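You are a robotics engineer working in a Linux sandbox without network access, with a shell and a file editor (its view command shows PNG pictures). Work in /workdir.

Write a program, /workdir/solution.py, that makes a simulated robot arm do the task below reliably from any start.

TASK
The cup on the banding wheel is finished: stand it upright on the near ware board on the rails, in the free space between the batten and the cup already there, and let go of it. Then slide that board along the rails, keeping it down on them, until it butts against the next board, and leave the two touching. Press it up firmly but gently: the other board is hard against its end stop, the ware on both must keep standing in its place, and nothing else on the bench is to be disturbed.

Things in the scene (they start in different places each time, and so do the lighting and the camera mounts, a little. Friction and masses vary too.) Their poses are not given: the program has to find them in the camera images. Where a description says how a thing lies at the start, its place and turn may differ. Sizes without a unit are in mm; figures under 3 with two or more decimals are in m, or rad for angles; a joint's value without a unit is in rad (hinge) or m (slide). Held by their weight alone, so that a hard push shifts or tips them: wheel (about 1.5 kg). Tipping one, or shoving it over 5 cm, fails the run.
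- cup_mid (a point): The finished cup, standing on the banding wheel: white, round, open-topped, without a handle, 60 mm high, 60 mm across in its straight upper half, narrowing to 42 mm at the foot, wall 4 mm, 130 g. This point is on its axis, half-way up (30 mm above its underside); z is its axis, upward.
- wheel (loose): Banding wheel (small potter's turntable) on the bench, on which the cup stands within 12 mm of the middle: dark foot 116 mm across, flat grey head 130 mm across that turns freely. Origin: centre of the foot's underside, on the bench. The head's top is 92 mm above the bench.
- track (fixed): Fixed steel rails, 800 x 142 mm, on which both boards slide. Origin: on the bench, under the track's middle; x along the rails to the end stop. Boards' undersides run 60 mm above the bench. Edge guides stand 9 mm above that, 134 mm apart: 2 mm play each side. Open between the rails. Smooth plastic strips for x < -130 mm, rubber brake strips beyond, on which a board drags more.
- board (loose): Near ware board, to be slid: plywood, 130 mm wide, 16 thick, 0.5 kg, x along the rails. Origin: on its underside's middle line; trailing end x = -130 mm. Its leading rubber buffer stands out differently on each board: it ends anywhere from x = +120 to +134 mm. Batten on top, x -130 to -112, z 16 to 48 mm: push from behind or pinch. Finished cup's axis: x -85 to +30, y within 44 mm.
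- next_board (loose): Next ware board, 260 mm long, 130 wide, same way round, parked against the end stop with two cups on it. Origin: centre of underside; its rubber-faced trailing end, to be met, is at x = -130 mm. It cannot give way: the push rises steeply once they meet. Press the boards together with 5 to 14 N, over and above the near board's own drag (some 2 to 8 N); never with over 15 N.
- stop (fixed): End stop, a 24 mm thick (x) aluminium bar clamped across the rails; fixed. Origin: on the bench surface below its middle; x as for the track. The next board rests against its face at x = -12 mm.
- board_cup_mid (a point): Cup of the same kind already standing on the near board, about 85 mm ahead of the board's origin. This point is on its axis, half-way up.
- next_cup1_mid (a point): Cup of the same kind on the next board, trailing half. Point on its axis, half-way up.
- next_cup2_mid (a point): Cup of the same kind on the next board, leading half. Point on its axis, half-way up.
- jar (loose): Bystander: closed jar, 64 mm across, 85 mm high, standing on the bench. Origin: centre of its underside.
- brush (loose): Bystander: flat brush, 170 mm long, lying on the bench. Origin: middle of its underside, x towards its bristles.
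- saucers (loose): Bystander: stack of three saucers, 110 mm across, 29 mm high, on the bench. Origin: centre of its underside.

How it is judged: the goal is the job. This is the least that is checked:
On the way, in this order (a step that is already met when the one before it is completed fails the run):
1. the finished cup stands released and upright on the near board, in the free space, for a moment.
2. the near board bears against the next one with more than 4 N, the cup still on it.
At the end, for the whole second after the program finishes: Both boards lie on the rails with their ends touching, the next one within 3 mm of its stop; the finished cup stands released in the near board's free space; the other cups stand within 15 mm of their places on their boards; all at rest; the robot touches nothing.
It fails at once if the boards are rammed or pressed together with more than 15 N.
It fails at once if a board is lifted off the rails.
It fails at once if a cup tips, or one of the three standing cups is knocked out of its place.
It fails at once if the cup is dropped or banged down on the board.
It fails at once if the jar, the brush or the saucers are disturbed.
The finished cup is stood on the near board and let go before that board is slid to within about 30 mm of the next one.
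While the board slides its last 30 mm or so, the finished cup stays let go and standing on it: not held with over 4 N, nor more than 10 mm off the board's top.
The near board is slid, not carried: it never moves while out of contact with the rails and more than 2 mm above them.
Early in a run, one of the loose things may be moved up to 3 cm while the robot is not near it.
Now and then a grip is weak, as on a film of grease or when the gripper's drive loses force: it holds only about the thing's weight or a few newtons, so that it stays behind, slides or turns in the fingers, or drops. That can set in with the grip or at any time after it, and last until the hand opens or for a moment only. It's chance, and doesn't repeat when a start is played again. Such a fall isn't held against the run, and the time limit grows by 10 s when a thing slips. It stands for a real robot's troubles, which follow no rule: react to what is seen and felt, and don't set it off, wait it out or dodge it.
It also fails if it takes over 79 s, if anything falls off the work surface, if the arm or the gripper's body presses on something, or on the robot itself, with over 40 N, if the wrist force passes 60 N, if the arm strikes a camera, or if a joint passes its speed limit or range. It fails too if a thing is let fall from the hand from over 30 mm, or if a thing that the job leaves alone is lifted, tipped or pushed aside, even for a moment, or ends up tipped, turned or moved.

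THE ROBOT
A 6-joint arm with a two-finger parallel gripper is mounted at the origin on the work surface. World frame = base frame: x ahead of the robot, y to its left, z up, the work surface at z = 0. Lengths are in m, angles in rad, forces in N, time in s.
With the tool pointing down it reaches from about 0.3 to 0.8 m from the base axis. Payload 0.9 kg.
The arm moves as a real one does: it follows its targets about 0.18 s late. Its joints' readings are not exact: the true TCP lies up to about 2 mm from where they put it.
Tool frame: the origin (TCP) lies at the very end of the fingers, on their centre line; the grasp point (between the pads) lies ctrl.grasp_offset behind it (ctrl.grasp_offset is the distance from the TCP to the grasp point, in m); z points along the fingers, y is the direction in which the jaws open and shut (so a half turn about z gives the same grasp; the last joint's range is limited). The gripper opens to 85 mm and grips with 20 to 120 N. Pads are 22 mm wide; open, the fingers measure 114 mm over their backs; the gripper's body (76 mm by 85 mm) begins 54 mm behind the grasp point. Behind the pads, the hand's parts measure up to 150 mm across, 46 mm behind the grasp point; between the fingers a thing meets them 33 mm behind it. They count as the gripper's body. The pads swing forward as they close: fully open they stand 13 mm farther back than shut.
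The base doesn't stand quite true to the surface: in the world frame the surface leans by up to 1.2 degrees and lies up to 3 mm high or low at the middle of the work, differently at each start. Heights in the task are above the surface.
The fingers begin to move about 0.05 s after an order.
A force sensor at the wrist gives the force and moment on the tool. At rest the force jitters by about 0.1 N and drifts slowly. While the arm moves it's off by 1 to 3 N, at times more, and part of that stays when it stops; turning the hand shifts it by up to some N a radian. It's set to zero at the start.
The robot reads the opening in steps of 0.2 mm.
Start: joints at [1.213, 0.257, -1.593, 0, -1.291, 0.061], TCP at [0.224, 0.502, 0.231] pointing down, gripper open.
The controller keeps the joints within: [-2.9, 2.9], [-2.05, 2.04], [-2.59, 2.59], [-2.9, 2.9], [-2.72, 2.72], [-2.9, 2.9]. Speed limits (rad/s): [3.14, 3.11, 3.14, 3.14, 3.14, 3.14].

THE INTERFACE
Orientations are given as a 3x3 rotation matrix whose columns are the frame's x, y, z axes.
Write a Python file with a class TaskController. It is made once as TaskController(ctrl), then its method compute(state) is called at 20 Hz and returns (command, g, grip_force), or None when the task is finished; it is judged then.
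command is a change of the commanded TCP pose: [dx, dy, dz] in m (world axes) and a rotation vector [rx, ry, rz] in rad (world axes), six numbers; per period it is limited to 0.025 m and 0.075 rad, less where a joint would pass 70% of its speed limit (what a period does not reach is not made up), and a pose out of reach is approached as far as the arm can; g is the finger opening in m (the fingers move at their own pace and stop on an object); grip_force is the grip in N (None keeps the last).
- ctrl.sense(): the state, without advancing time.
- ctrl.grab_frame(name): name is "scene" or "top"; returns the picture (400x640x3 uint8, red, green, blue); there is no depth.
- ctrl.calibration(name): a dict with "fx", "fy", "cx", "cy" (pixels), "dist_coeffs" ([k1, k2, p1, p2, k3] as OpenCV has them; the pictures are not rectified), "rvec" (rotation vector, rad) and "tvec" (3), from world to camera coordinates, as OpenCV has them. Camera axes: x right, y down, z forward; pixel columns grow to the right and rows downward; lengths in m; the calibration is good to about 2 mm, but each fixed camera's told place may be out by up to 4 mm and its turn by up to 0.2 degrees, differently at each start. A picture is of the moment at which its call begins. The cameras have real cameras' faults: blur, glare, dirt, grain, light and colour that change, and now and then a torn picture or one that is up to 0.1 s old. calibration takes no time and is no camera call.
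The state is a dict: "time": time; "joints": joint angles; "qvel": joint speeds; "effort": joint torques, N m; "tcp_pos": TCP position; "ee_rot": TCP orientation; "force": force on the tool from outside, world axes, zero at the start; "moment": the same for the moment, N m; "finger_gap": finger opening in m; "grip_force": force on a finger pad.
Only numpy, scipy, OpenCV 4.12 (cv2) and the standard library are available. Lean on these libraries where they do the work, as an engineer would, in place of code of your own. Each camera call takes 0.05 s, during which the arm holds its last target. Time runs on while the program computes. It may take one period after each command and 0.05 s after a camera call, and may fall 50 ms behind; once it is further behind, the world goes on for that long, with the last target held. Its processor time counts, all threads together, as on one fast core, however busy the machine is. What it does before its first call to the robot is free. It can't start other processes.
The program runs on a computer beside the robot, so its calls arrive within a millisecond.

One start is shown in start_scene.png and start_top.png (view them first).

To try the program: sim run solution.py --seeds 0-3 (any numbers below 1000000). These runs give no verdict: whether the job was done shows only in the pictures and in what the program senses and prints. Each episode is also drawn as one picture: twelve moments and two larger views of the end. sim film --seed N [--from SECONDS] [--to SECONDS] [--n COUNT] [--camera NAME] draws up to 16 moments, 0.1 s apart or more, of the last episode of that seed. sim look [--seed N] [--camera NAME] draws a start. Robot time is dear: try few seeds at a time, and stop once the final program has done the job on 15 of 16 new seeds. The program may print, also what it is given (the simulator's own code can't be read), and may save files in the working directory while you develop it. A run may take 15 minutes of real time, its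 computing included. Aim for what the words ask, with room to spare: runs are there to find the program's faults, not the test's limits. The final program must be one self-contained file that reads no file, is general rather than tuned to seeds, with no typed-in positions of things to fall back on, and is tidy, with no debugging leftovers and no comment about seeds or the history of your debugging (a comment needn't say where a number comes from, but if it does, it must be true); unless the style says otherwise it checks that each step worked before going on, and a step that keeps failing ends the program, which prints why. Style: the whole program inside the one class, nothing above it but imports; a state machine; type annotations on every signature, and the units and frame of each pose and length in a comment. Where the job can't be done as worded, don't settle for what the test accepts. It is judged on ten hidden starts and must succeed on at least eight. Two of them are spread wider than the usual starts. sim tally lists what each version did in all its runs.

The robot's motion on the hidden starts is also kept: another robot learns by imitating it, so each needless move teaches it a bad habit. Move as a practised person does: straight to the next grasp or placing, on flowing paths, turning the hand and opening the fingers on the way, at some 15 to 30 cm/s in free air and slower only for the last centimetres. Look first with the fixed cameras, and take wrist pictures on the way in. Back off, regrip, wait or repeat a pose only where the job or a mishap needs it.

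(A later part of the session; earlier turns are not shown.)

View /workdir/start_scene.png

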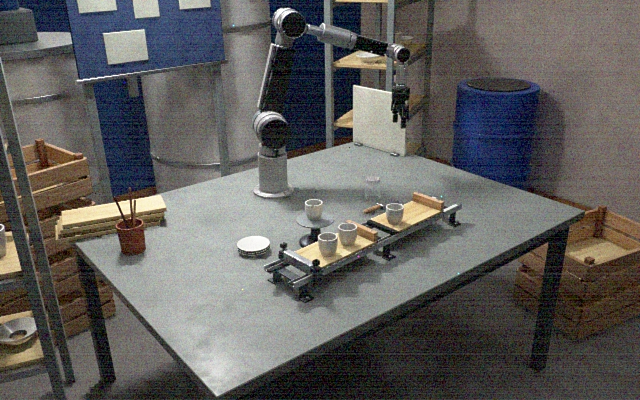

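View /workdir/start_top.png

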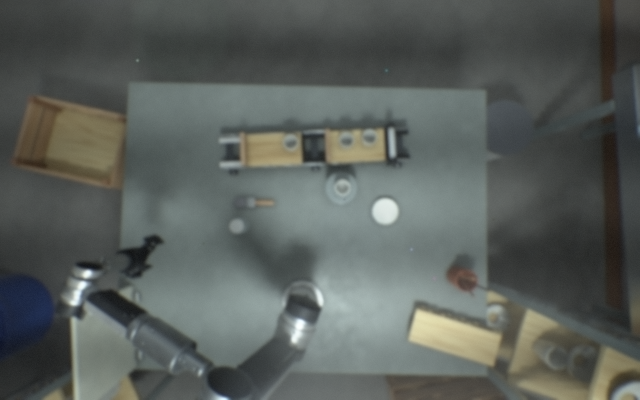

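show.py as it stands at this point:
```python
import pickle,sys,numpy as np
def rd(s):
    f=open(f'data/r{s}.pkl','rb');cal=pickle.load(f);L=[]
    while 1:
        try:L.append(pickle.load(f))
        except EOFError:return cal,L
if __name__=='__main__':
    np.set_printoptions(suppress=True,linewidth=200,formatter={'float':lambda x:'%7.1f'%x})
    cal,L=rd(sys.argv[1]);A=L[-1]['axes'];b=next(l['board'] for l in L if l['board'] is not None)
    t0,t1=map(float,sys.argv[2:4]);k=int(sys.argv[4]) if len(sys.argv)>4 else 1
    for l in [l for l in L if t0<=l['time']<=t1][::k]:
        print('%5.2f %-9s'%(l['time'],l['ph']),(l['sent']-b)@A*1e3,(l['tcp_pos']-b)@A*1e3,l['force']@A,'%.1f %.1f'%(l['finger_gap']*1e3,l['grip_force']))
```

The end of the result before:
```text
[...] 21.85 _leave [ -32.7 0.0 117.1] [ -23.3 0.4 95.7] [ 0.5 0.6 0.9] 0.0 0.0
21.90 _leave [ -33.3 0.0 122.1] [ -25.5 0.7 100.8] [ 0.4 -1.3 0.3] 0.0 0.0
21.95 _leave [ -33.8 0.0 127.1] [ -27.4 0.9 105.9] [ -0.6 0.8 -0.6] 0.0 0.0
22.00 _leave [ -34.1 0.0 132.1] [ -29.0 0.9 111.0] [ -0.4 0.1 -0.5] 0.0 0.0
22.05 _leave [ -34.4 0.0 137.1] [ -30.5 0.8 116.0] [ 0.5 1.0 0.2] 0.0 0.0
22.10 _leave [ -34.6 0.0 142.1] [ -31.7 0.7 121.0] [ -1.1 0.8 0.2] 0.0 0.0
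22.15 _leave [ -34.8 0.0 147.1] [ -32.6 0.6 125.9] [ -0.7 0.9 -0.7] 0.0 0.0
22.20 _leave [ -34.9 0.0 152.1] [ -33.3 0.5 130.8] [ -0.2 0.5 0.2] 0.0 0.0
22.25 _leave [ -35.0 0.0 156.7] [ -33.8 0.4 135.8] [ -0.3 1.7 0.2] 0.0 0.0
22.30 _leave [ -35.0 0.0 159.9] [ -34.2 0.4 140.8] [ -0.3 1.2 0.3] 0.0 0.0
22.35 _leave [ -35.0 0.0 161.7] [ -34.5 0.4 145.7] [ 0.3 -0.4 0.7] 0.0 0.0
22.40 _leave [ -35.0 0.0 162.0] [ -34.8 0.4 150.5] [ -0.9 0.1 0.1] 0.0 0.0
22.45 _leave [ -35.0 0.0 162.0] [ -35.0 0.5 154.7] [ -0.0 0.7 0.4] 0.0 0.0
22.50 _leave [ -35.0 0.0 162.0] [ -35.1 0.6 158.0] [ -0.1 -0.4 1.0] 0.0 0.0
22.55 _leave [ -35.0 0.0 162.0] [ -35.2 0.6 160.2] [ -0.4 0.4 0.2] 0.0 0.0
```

```bash
cd /workdir; f(){ python show.py $@ | awk '{gsub(/ +/," ");print}'; echo; }; f 1 8.6 12.2 2; f 2 3.2 4.4; f 2 6.7 7.9;  f 2 9.2 10.4 2; f 2 16 17.7 2
```

View /workdir/pics/film_17_1.png

```text
 8.60 _carry [ -30.0 0.0 99.1] [ -30.4 0.1 102.9] [ -1.0 -0.0 -1.5] 58.9 32.1
 8.70 _carry [ -30.0 0.0 97.6] [ -30.4 0.1 101.4] [ -0.3 0.1 -1.4] 58.9 32.1
 8.80 _carry [ -30.0 0.0 96.1] [ -30.3 0.1 99.9] [ -0.4 0.2 -1.5] 58.9 32.1
 8.90 _carry [ -30.0 0.0 98.7] [ -30.4 0.2 98.7] [ -0.7 -1.7 7.9] 58.9 32.7
 9.00 _settle [ -30.0 0.0 98.7] [ -30.5 0.4 98.7] [ 0.3 -1.9 8.3] 58.9 32.7
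 9.10 _settle [ -30.0 0.0 98.7] [ -30.5 0.4 98.7] [ 0.0 -2.1 8.0] 58.9 32.7
 9.20 _settle [ -30.0 0.0 98.7] [ -30.5 0.4 98.7] [ 0.1 -1.9 7.9] 58.9 32.7
 9.30 _settle [ -30.0 0.0 98.7] [ -30.5 0.4 98.7] [ 0.2 -1.9 8.2] 58.9 32.7
 9.40 _release [ -30.0 0.0 98.7] [ -30.5 0.3 98.6] [ -0.5 0.2 0.8] 64.9 0.0
 9.50 _release [ -30.0 -0.0 99.9] [ -30.4 0.3 98.5] [ -0.3 0.2 -0.2] 78.4 0.0
 9.60 _behind [ -30.8 -0.0 106.7] [ -30.4 0.3 98.5] [ -0.3 0.3 0.1] 85.0 0.0
 9.70 _behind [ -35.7 -0.0 118.4] [ -30.2 -0.9 98.6] [ -0.2 0.9 0.5] 85.0 0.0
 9.80 _behind [ -49.2 0.0 130.9] [ -30.6 -2.3 102.3] [ 0.9 -0.1 0.7] 85.0 0.0
 9.90 _behind [ -67.5 -0.0 138.9] [ -35.9 -1.0 114.3] [ 0.9 -0.0 -0.5] 85.0 0.0
10.00 _behind [ -86.9 -0.0 143.3] [ -48.2 0.4 128.1] [ -0.4 1.7 -0.6] 85.0 0.0
10.10 _behind [ -106.8 0.0 145.7] [ -65.6 1.4 140.9] [ 0.2 2.3 0.7] 85.0 0.0
10.20 _behind [ -126.8 0.0 146.4] [ -84.6 1.4 147.1] [ -0.7 0.6 2.1] 85.0 0.0
10.30 _behind [ -146.7 -0.0 144.6] [ -104.3 1.1 149.9] [ 1.8 2.6 0.5] 79.5 0.0
10.40 _behind [ -165.1 -0.0 137.2] [ -124.2 1.0 150.8] [ 0.0 1.0 -0.3] 65.7 0.0
10.50 _behind [ -173.6 -0.0 119.9] [ -144.1 1.0 149.1] [ 0.1 1.6 -0.1] 51.1 0.0
10.60 _behind [ -171.6 -0.0 100.9] [ -161.8 0.9 141.5] [ -1.1 2.7 0.6] 35.6 0.0
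10.70 _behind [ -167.9 0.0 87.8] [ -170.6 -0.4 125.1] [ -0.5 -0.6 0.3] 19.7 0.0
10.80 _behind [ -162.8 0.0 82.3] [ -172.1 0.9 108.3] [ -2.2 -0.3 -0.6] 4.2 0.0
10.90 _behind [ -161.0 0.0 82.0] [ -170.3 -0.5 94.0] [ -1.3 0.3 0.4] 0.0 0.0
11.00 _behind [ -161.0 0.0 82.0] [ -166.0 -0.7 86.7] [ 0.5 0.2 0.2] 0.0 0.0
11.10 _behind [ -159.9 -0.0 82.0] [ -162.9 -0.1 83.9] [ -0.3 0.1 0.2] 0.0 0.0
11.20 _slide [ -155.0 -0.0 82.0] [ -161.7 0.2 82.9] [ -0.5 0.4 0.5] 0.0 0.0
11.30 _slide [ -150.0 0.0 82.0] [ -159.8 -0.2 81.0] [ -1.2 0.0 0.1] 0.0 0.0
11.40 _slide [ -145.0 0.0 82.0] [ -155.7 -0.7 79.5] [ -0.3 0.8 -0.9] 0.0 0.0
11.50 _slide [ -140.0 0.0 82.0] [ -150.9 -0.3 80.6] [ -0.2 0.2 -0.3] 0.0 0.0
11.60 _slide [ -135.0 -0.0 82.0] [ -146.0 0.1 81.8] [ -0.9 -0.5 -0.1] 0.0 0.0
11.70 _slide [ -130.0 0.0 82.0] [ -141.1 0.2 82.3] [ -0.4 -0.2 -0.8] 0.0 0.0
11.80 _slide [ -125.0 -0.0 82.0] [ -136.1 0.2 82.4] [ -0.8 0.5 0.1] 0.0 0.0
11.90 _slide [ -120.0 0.0 82.0] [ -131.2 0.2 82.5] [ -0.9 0.2 1.4] 0.0 0.9
12.00 _slide [ -115.0 0.0 82.0] [ -127.0 0.2 82.5] [ -2.4 1.1 -1.1] 0.0 1.5
12.10 _slide [ -110.0 0.0 82.0] [ -122.1 0.0 82.5] [ -3.9 1.3 -1.5] 0.0 1.5
12.20 _slide [ -105.0 0.0 82.0] [ -117.0 -0.0 82.5] [ -4.1 0.3 0.1] 0.0 1.5

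 3.20 _reach [ 89.3 -132.9 116.3] [ 89.3 -132.4 118.2] [ 0.4 0.0 0.4] 85.0 0.0
 3.25 _grip [ 89.3 -132.9 116.3] [ 89.3 -132.4 117.9] [ 0.5 0.1 0.3] 85.0 0.0
 3.30 _grip [ 89.3 -132.9 116.3] [ 89.3 -132.4 117.7] [ 0.5 0.4 0.3] 79.5 0.0
 3.35 _grip [ 89.3 -132.9 116.3] [ 89.2 -132.5 117.5] [ 0.6 0.5 0.5] 72.7 0.0
 3.40 _grip [ 89.3 -132.9 116.3] [ 89.2 -132.6 117.3] [ 0.4 -0.3 0.2] 65.7 0.0
 3.45 _grip [ 89.3 -132.9 116.3] [ 89.2 -132.5 117.3] [ -0.8 -0.1 12.5] 58.7 13.1
 3.50 _grip [ 89.3 -132.9 116.3] [ 89.2 -132.3 117.4] [ 0.6 -0.3 16.2] 58.3 32.3
 3.55 _grip [ 89.3 -132.9 116.3] [ 89.2 -132.3 117.4] [ 0.8 -0.2 16.4] 58.3 32.3
 3.60 _grip [ 89.3 -132.9 116.3] [ 89.2 -132.3 117.4] [ 0.6 -0.4 16.5] 58.3 32.3
 3.65 _grip [ 89.3 -132.9 116.3] [ 89.2 -132.3 117.4] [ 0.7 -0.4 16.3] 58.3 32.3
 3.70 _grip [ 89.3 -132.9 116.3] [ 89.2 -132.3 117.4] [ 0.6 -0.5 16.5] 58.3 32.3
 3.75 _grip [ 89.3 -132.9 116.3] [ 89.2 -132.3 117.4] [ 0.6 -0.5 16.6] 58.3 32.3
 3.80 _grip [ 89.3 -132.9 116.3] [ 89.2 -132.3 117.4] [ 0.7 -0.2 16.5] 58.3 32.3
 3.85 _grip [ 89.3 -132.9 116.3] [ 89.2 -132.3 117.4] [ 0.6 -0.3 16.5] 58.3 32.3
 3.90 _grip [ 89.3 -132.9 116.3] [ 89.2 -132.3 117.4] [ 0.8 -0.3 16.4] 58.3 32.3
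 3.95 _grip [ 89.3 -132.9 117.8] [ 89.2 -132.3 117.4] [ 0.6 -0.3 16.6] 58.3 32.3
 4.00 _carry [ 89.3 -132.9 120.7] [ 89.2 -132.3 117.4] [ 0.6 -0.3 16.6] 58.3 32.3
 4.05 _carry [ 89.3 -132.9 125.1] [ 89.2 -132.3 117.4] [ 0.8 -0.4 16.6] 58.3 32.3
 4.10 _carry [ 89.3 -132.9 131.0] [ 89.2 -132.3 117.4] [ 0.8 -0.2 16.3] 58.3 32.3
 4.15 _carry [ 89.3 -132.9 138.4] [ 89.2 -132.5 117.5] [ -0.0 1.4 2.5] 58.3 31.4
 4.20 _carry [ 89.3 -132.9 147.3] [ 89.6 -134.5 118.1] [ -0.2 -0.5 -1.8] 58.3 32.3
 4.25 _carry [ 89.3 -132.9 157.2] [ 89.8 -136.1 120.8] [ -0.1 -0.0 -2.9] 58.3 32.3
 4.30 _carry [ 89.3 -132.9 167.2] [ 89.8 -136.0 126.4] [ -0.2 0.7 -2.9] 58.3 32.3
 4.35 _carry [ 89.3 -132.9 177.2] [ 89.6 -135.2 134.2] [ -0.1 -0.7 -2.8] 58.3 32.3
 4.40 _carry [ 89.3 -132.9 187.2] [ 89.5 -134.4 142.9] [ 0.2 -1.0 -2.4] 58.3 32.3

 6.70 _carry [ -30.0 -0.0 104.2] [ -30.4 0.1 108.1] [ -0.0 0.4 -1.9] 58.3 32.3
 6.75 _carry [ -30.0 -0.0 103.4] [ -30.4 0.1 107.3] [ -0.2 0.8 -1.6] 58.3 32.3
 6.80 _carry [ -30.0 -0.0 102.7] [ -30.4 0.1 106.5] [ -0.1 1.0 -1.7] 58.3 32.3
 6.85 _carry [ -30.0 -0.0 101.9] [ -30.4 0.1 105.8] [ 0.3 0.6 -1.0] 58.3 32.3
 6.90 _carry [ -30.0 -0.0 101.2] [ -30.4 0.1 105.0] [ 0.1 0.1 -1.2] 58.3 32.3
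 6.95 _carry [ -30.0 -0.0 100.4] [ -30.4 0.1 104.3] [ -0.0 0.2 -1.5] 58.3 32.3
 7.00 _carry [ -30.0 -0.0 99.7] [ -30.4 0.1 103.5] [ 0.1 0.5 -1.3] 58.3 32.3
 7.05 _carry [ -30.0 -0.0 103.1] [ -30.4 0.1 103.1] [ 0.2 -2.6 10.4] 58.3 33.3
 7.10 _settle [ -30.0 -0.0 103.1] [ -30.4 0.1 103.1] [ 1.0 -3.5 11.4] 58.3 33.4
 7.15 _settle [ -30.0 -0.0 103.1] [ -30.4 0.1 103.1] [ 1.0 -3.6 11.7] 58.3 33.4
 7.20 _settle [ -30.0 -0.0 103.1] [ -30.4 0.1 103.1] [ 1.4 -3.4 11.7] 58.3 33.4
 7.25 _settle [ -30.0 -0.0 103.1] [ -30.4 0.1 103.1] [ 1.1 -3.7 11.3] 58.3 33.4
 7.30 _settle [ -30.0 -0.0 103.1] [ -30.4 0.1 103.1] [ 1.1 -3.4 11.5] 58.3 33.4
 7.35 _settle [ -30.0 -0.0 103.1] [ -30.4 0.1 103.1] [ 1.0 -3.5 11.6] 58.3 33.4
 7.40 _settle [ -30.0 -0.0 103.1] [ -30.4 0.1 103.1] [ 1.2 -3.6 11.7] 58.3 33.4
 7.45 _settle [ -30.0 -0.0 103.1] [ -30.4 0.1 103.1] [ 1.1 -3.6 11.5] 58.3 33.4
 7.50 _release [ -30.0 -0.0 103.1] [ -30.4 0.1 103.1] [ 1.2 -3.6 11.7] 58.3 33.4
 7.55 _release [ -30.0 -0.0 103.1] [ -30.4 0.1 102.9] [ 0.1 0.6 1.8] 64.2 0.0
 7.60 _release [ -30.0 -0.0 103.1] [ -30.4 0.1 102.9] [ 0.0 0.3 1.2] 71.2 0.0
 7.65 _release [ -30.0 -0.0 103.1] [ -30.4 0.1 102.9] [ 0.4 -0.0 0.6] 77.8 0.0
 7.70 _release [ -30.0 -0.0 104.3] [ -30.4 0.1 102.9] [ -0.1 0.1 0.4] 84.0 0.0
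 7.75 _behind [ -30.2 0.0 106.9] [ -30.4 0.1 102.9] [ 0.2 -0.2 -0.1] 85.0 0.0
 7.80 _behind [ -30.8 -0.0 111.0] [ -30.4 0.0 102.9] [ 0.3 -0.1 0.2] 85.0 0.0
 7.85 _behind [ -32.4 0.0 116.5] [ -30.4 -0.0 102.9] [ 0.4 0.0 -0.0] 85.0 0.0
 7.90 _behind [ -35.8 -0.0 122.8] [ -30.3 -1.0 102.9] [ 0.8 -0.8 -0.1] 85.0 0.0

 9.20 _behind [ -161.0 0.0 82.0] [ -165.7 -0.7 86.4] [ -0.2 0.5 -1.6] 0.0 0.0
 9.30 _behind [ -159.9 0.0 82.0] [ -162.9 -0.0 84.2] [ 0.5 0.4 -0.2] 0.0 0.0
 9.40 _slide [ -155.0 0.0 82.0] [ -161.9 0.3 83.3] [ -0.3 0.0 0.5] 0.0 0.0
 9.50 _slide [ -150.0 0.0 82.0] [ -159.9 -0.0 81.8] [ 0.4 0.1 -0.2] 0.0 0.0
 9.60 _slide [ -145.0 0.0 82.0] [ -155.6 -0.7 79.7] [ 0.9 0.4 -0.7] 0.0 0.0
 9.70 _slide [ -140.0 0.0 82.0] [ -150.8 -0.5 80.2] [ 0.7 0.9 0.2] 0.0 0.0
 9.80 _slide [ -135.0 0.0 82.0] [ -146.0 -0.0 81.5] [ 0.6 0.2 -0.2] 0.0 0.0
 9.90 _slide [ -130.0 0.0 82.0] [ -141.1 0.1 82.2] [ 0.4 0.0 -0.2] 0.0 0.0
10.00 _slide [ -125.0 0.0 82.0] [ -136.2 0.2 82.4] [ -0.2 -0.5 0.9] 0.0 0.0
10.10 _slide [ -120.0 0.0 82.0] [ -131.8 0.3 82.5] [ -3.2 -0.1 -1.8] 0.0 1.6
10.20 _slide [ -115.0 0.0 82.0] [ -127.1 0.1 82.4] [ -2.3 -0.3 -1.3] 0.0 1.5
10.30 _slide [ -110.0 0.0 82.0] [ -122.0 -0.1 82.3] [ -2.5 0.8 -2.2] 0.0 1.5
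10.40 _slide [ -105.0 0.0 82.0] [ -116.7 -0.1 82.3] [ -3.0 -0.5 -2.4] 0.0 1.5

16.00 _slide [ -28.6 0.0 82.0] [ -29.9 0.1 82.5] [ -3.4 -0.2 -3.2] 0.0 1.6
16.10 _slide [ -28.1 -0.0 82.0] [ -29.4 0.1 82.6] [ -3.7 -0.2 -3.0] 0.0 1.6
16.20 _slide [ -27.6 0.0 82.0] [ -28.9 0.1 82.6] [ -3.4 0.0 -3.1] 0.0 1.6
16.30 _slide [ -27.1 0.0 82.0] [ -28.5 0.1 82.5] [ -3.4 0.4 -3.0] 0.0 1.6
16.40 _slide [ -26.6 0.0 82.0] [ -28.0 0.1 82.6] [ -3.3 0.5 -3.4] 0.0 1.6
16.50 _slide [ -26.1 -0.0 82.0] [ -27.5 0.1 82.6] [ -3.1 0.6 -3.3] 0.0 1.6
16.60 _slide [ -25.6 0.0 82.0] [ -27.0 0.1 82.5] [ -3.2 0.1 -3.2] 0.0 1.6
16.70 _slide [ -25.1 0.0 82.0] [ -26.4 0.1 82.6] [ -3.4 0.1 -3.2] 0.0 1.6
16.80 _slide [ -24.6 0.0 82.0] [ -25.9 0.1 82.6] [ -3.0 -0.1 -3.4] 0.0 1.6
16.90 _slide [ -24.1 0.0 82.0] [ -25.4 0.1 82.5] [ -2.9 -0.0 -2.7] 0.0 1.6
17.00 _slide [ -23.6 0.0 82.0] [ -25.2 0.2 82.6] [ -5.5 -0.5 -3.5] -0.0 3.0
17.10 _slide [ -23.1 0.0 82.0] [ -25.1 0.2 82.6] [ -6.8 -0.6 -3.6] -0.0 3.3
17.20 _slide [ -22.6 0.0 82.0] [ -24.7 0.1 82.6] [ -7.9 -1.2 -3.5] -0.0 4.0
17.30 _slide [ -22.3 0.0 82.0] [ -24.6 0.2 82.7] [ -9.7 -1.8 -3.3] -0.0 4.8
17.40 _press [ -22.3 0.0 82.0] [ -24.6 0.2 82.7] [ -11.3 -2.2 -3.4] -0.0 5.6
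17.50 _press [ -22.3 0.0 82.0] [ -24.6 0.2 82.8] [ -11.5 -1.8 -3.5] -0.0 5.8
17.60 _press [ -22.3 0.0 82.0] [ -24.6 0.2 82.8] [ -11.6 -1.9 -3.3] -0.0 5.8
17.70 _press [ -22.3 0.0 82.0] [ -24.6 0.2 82.8] [ -11.6 -2.0 -3.7] -0.0 5.8
```

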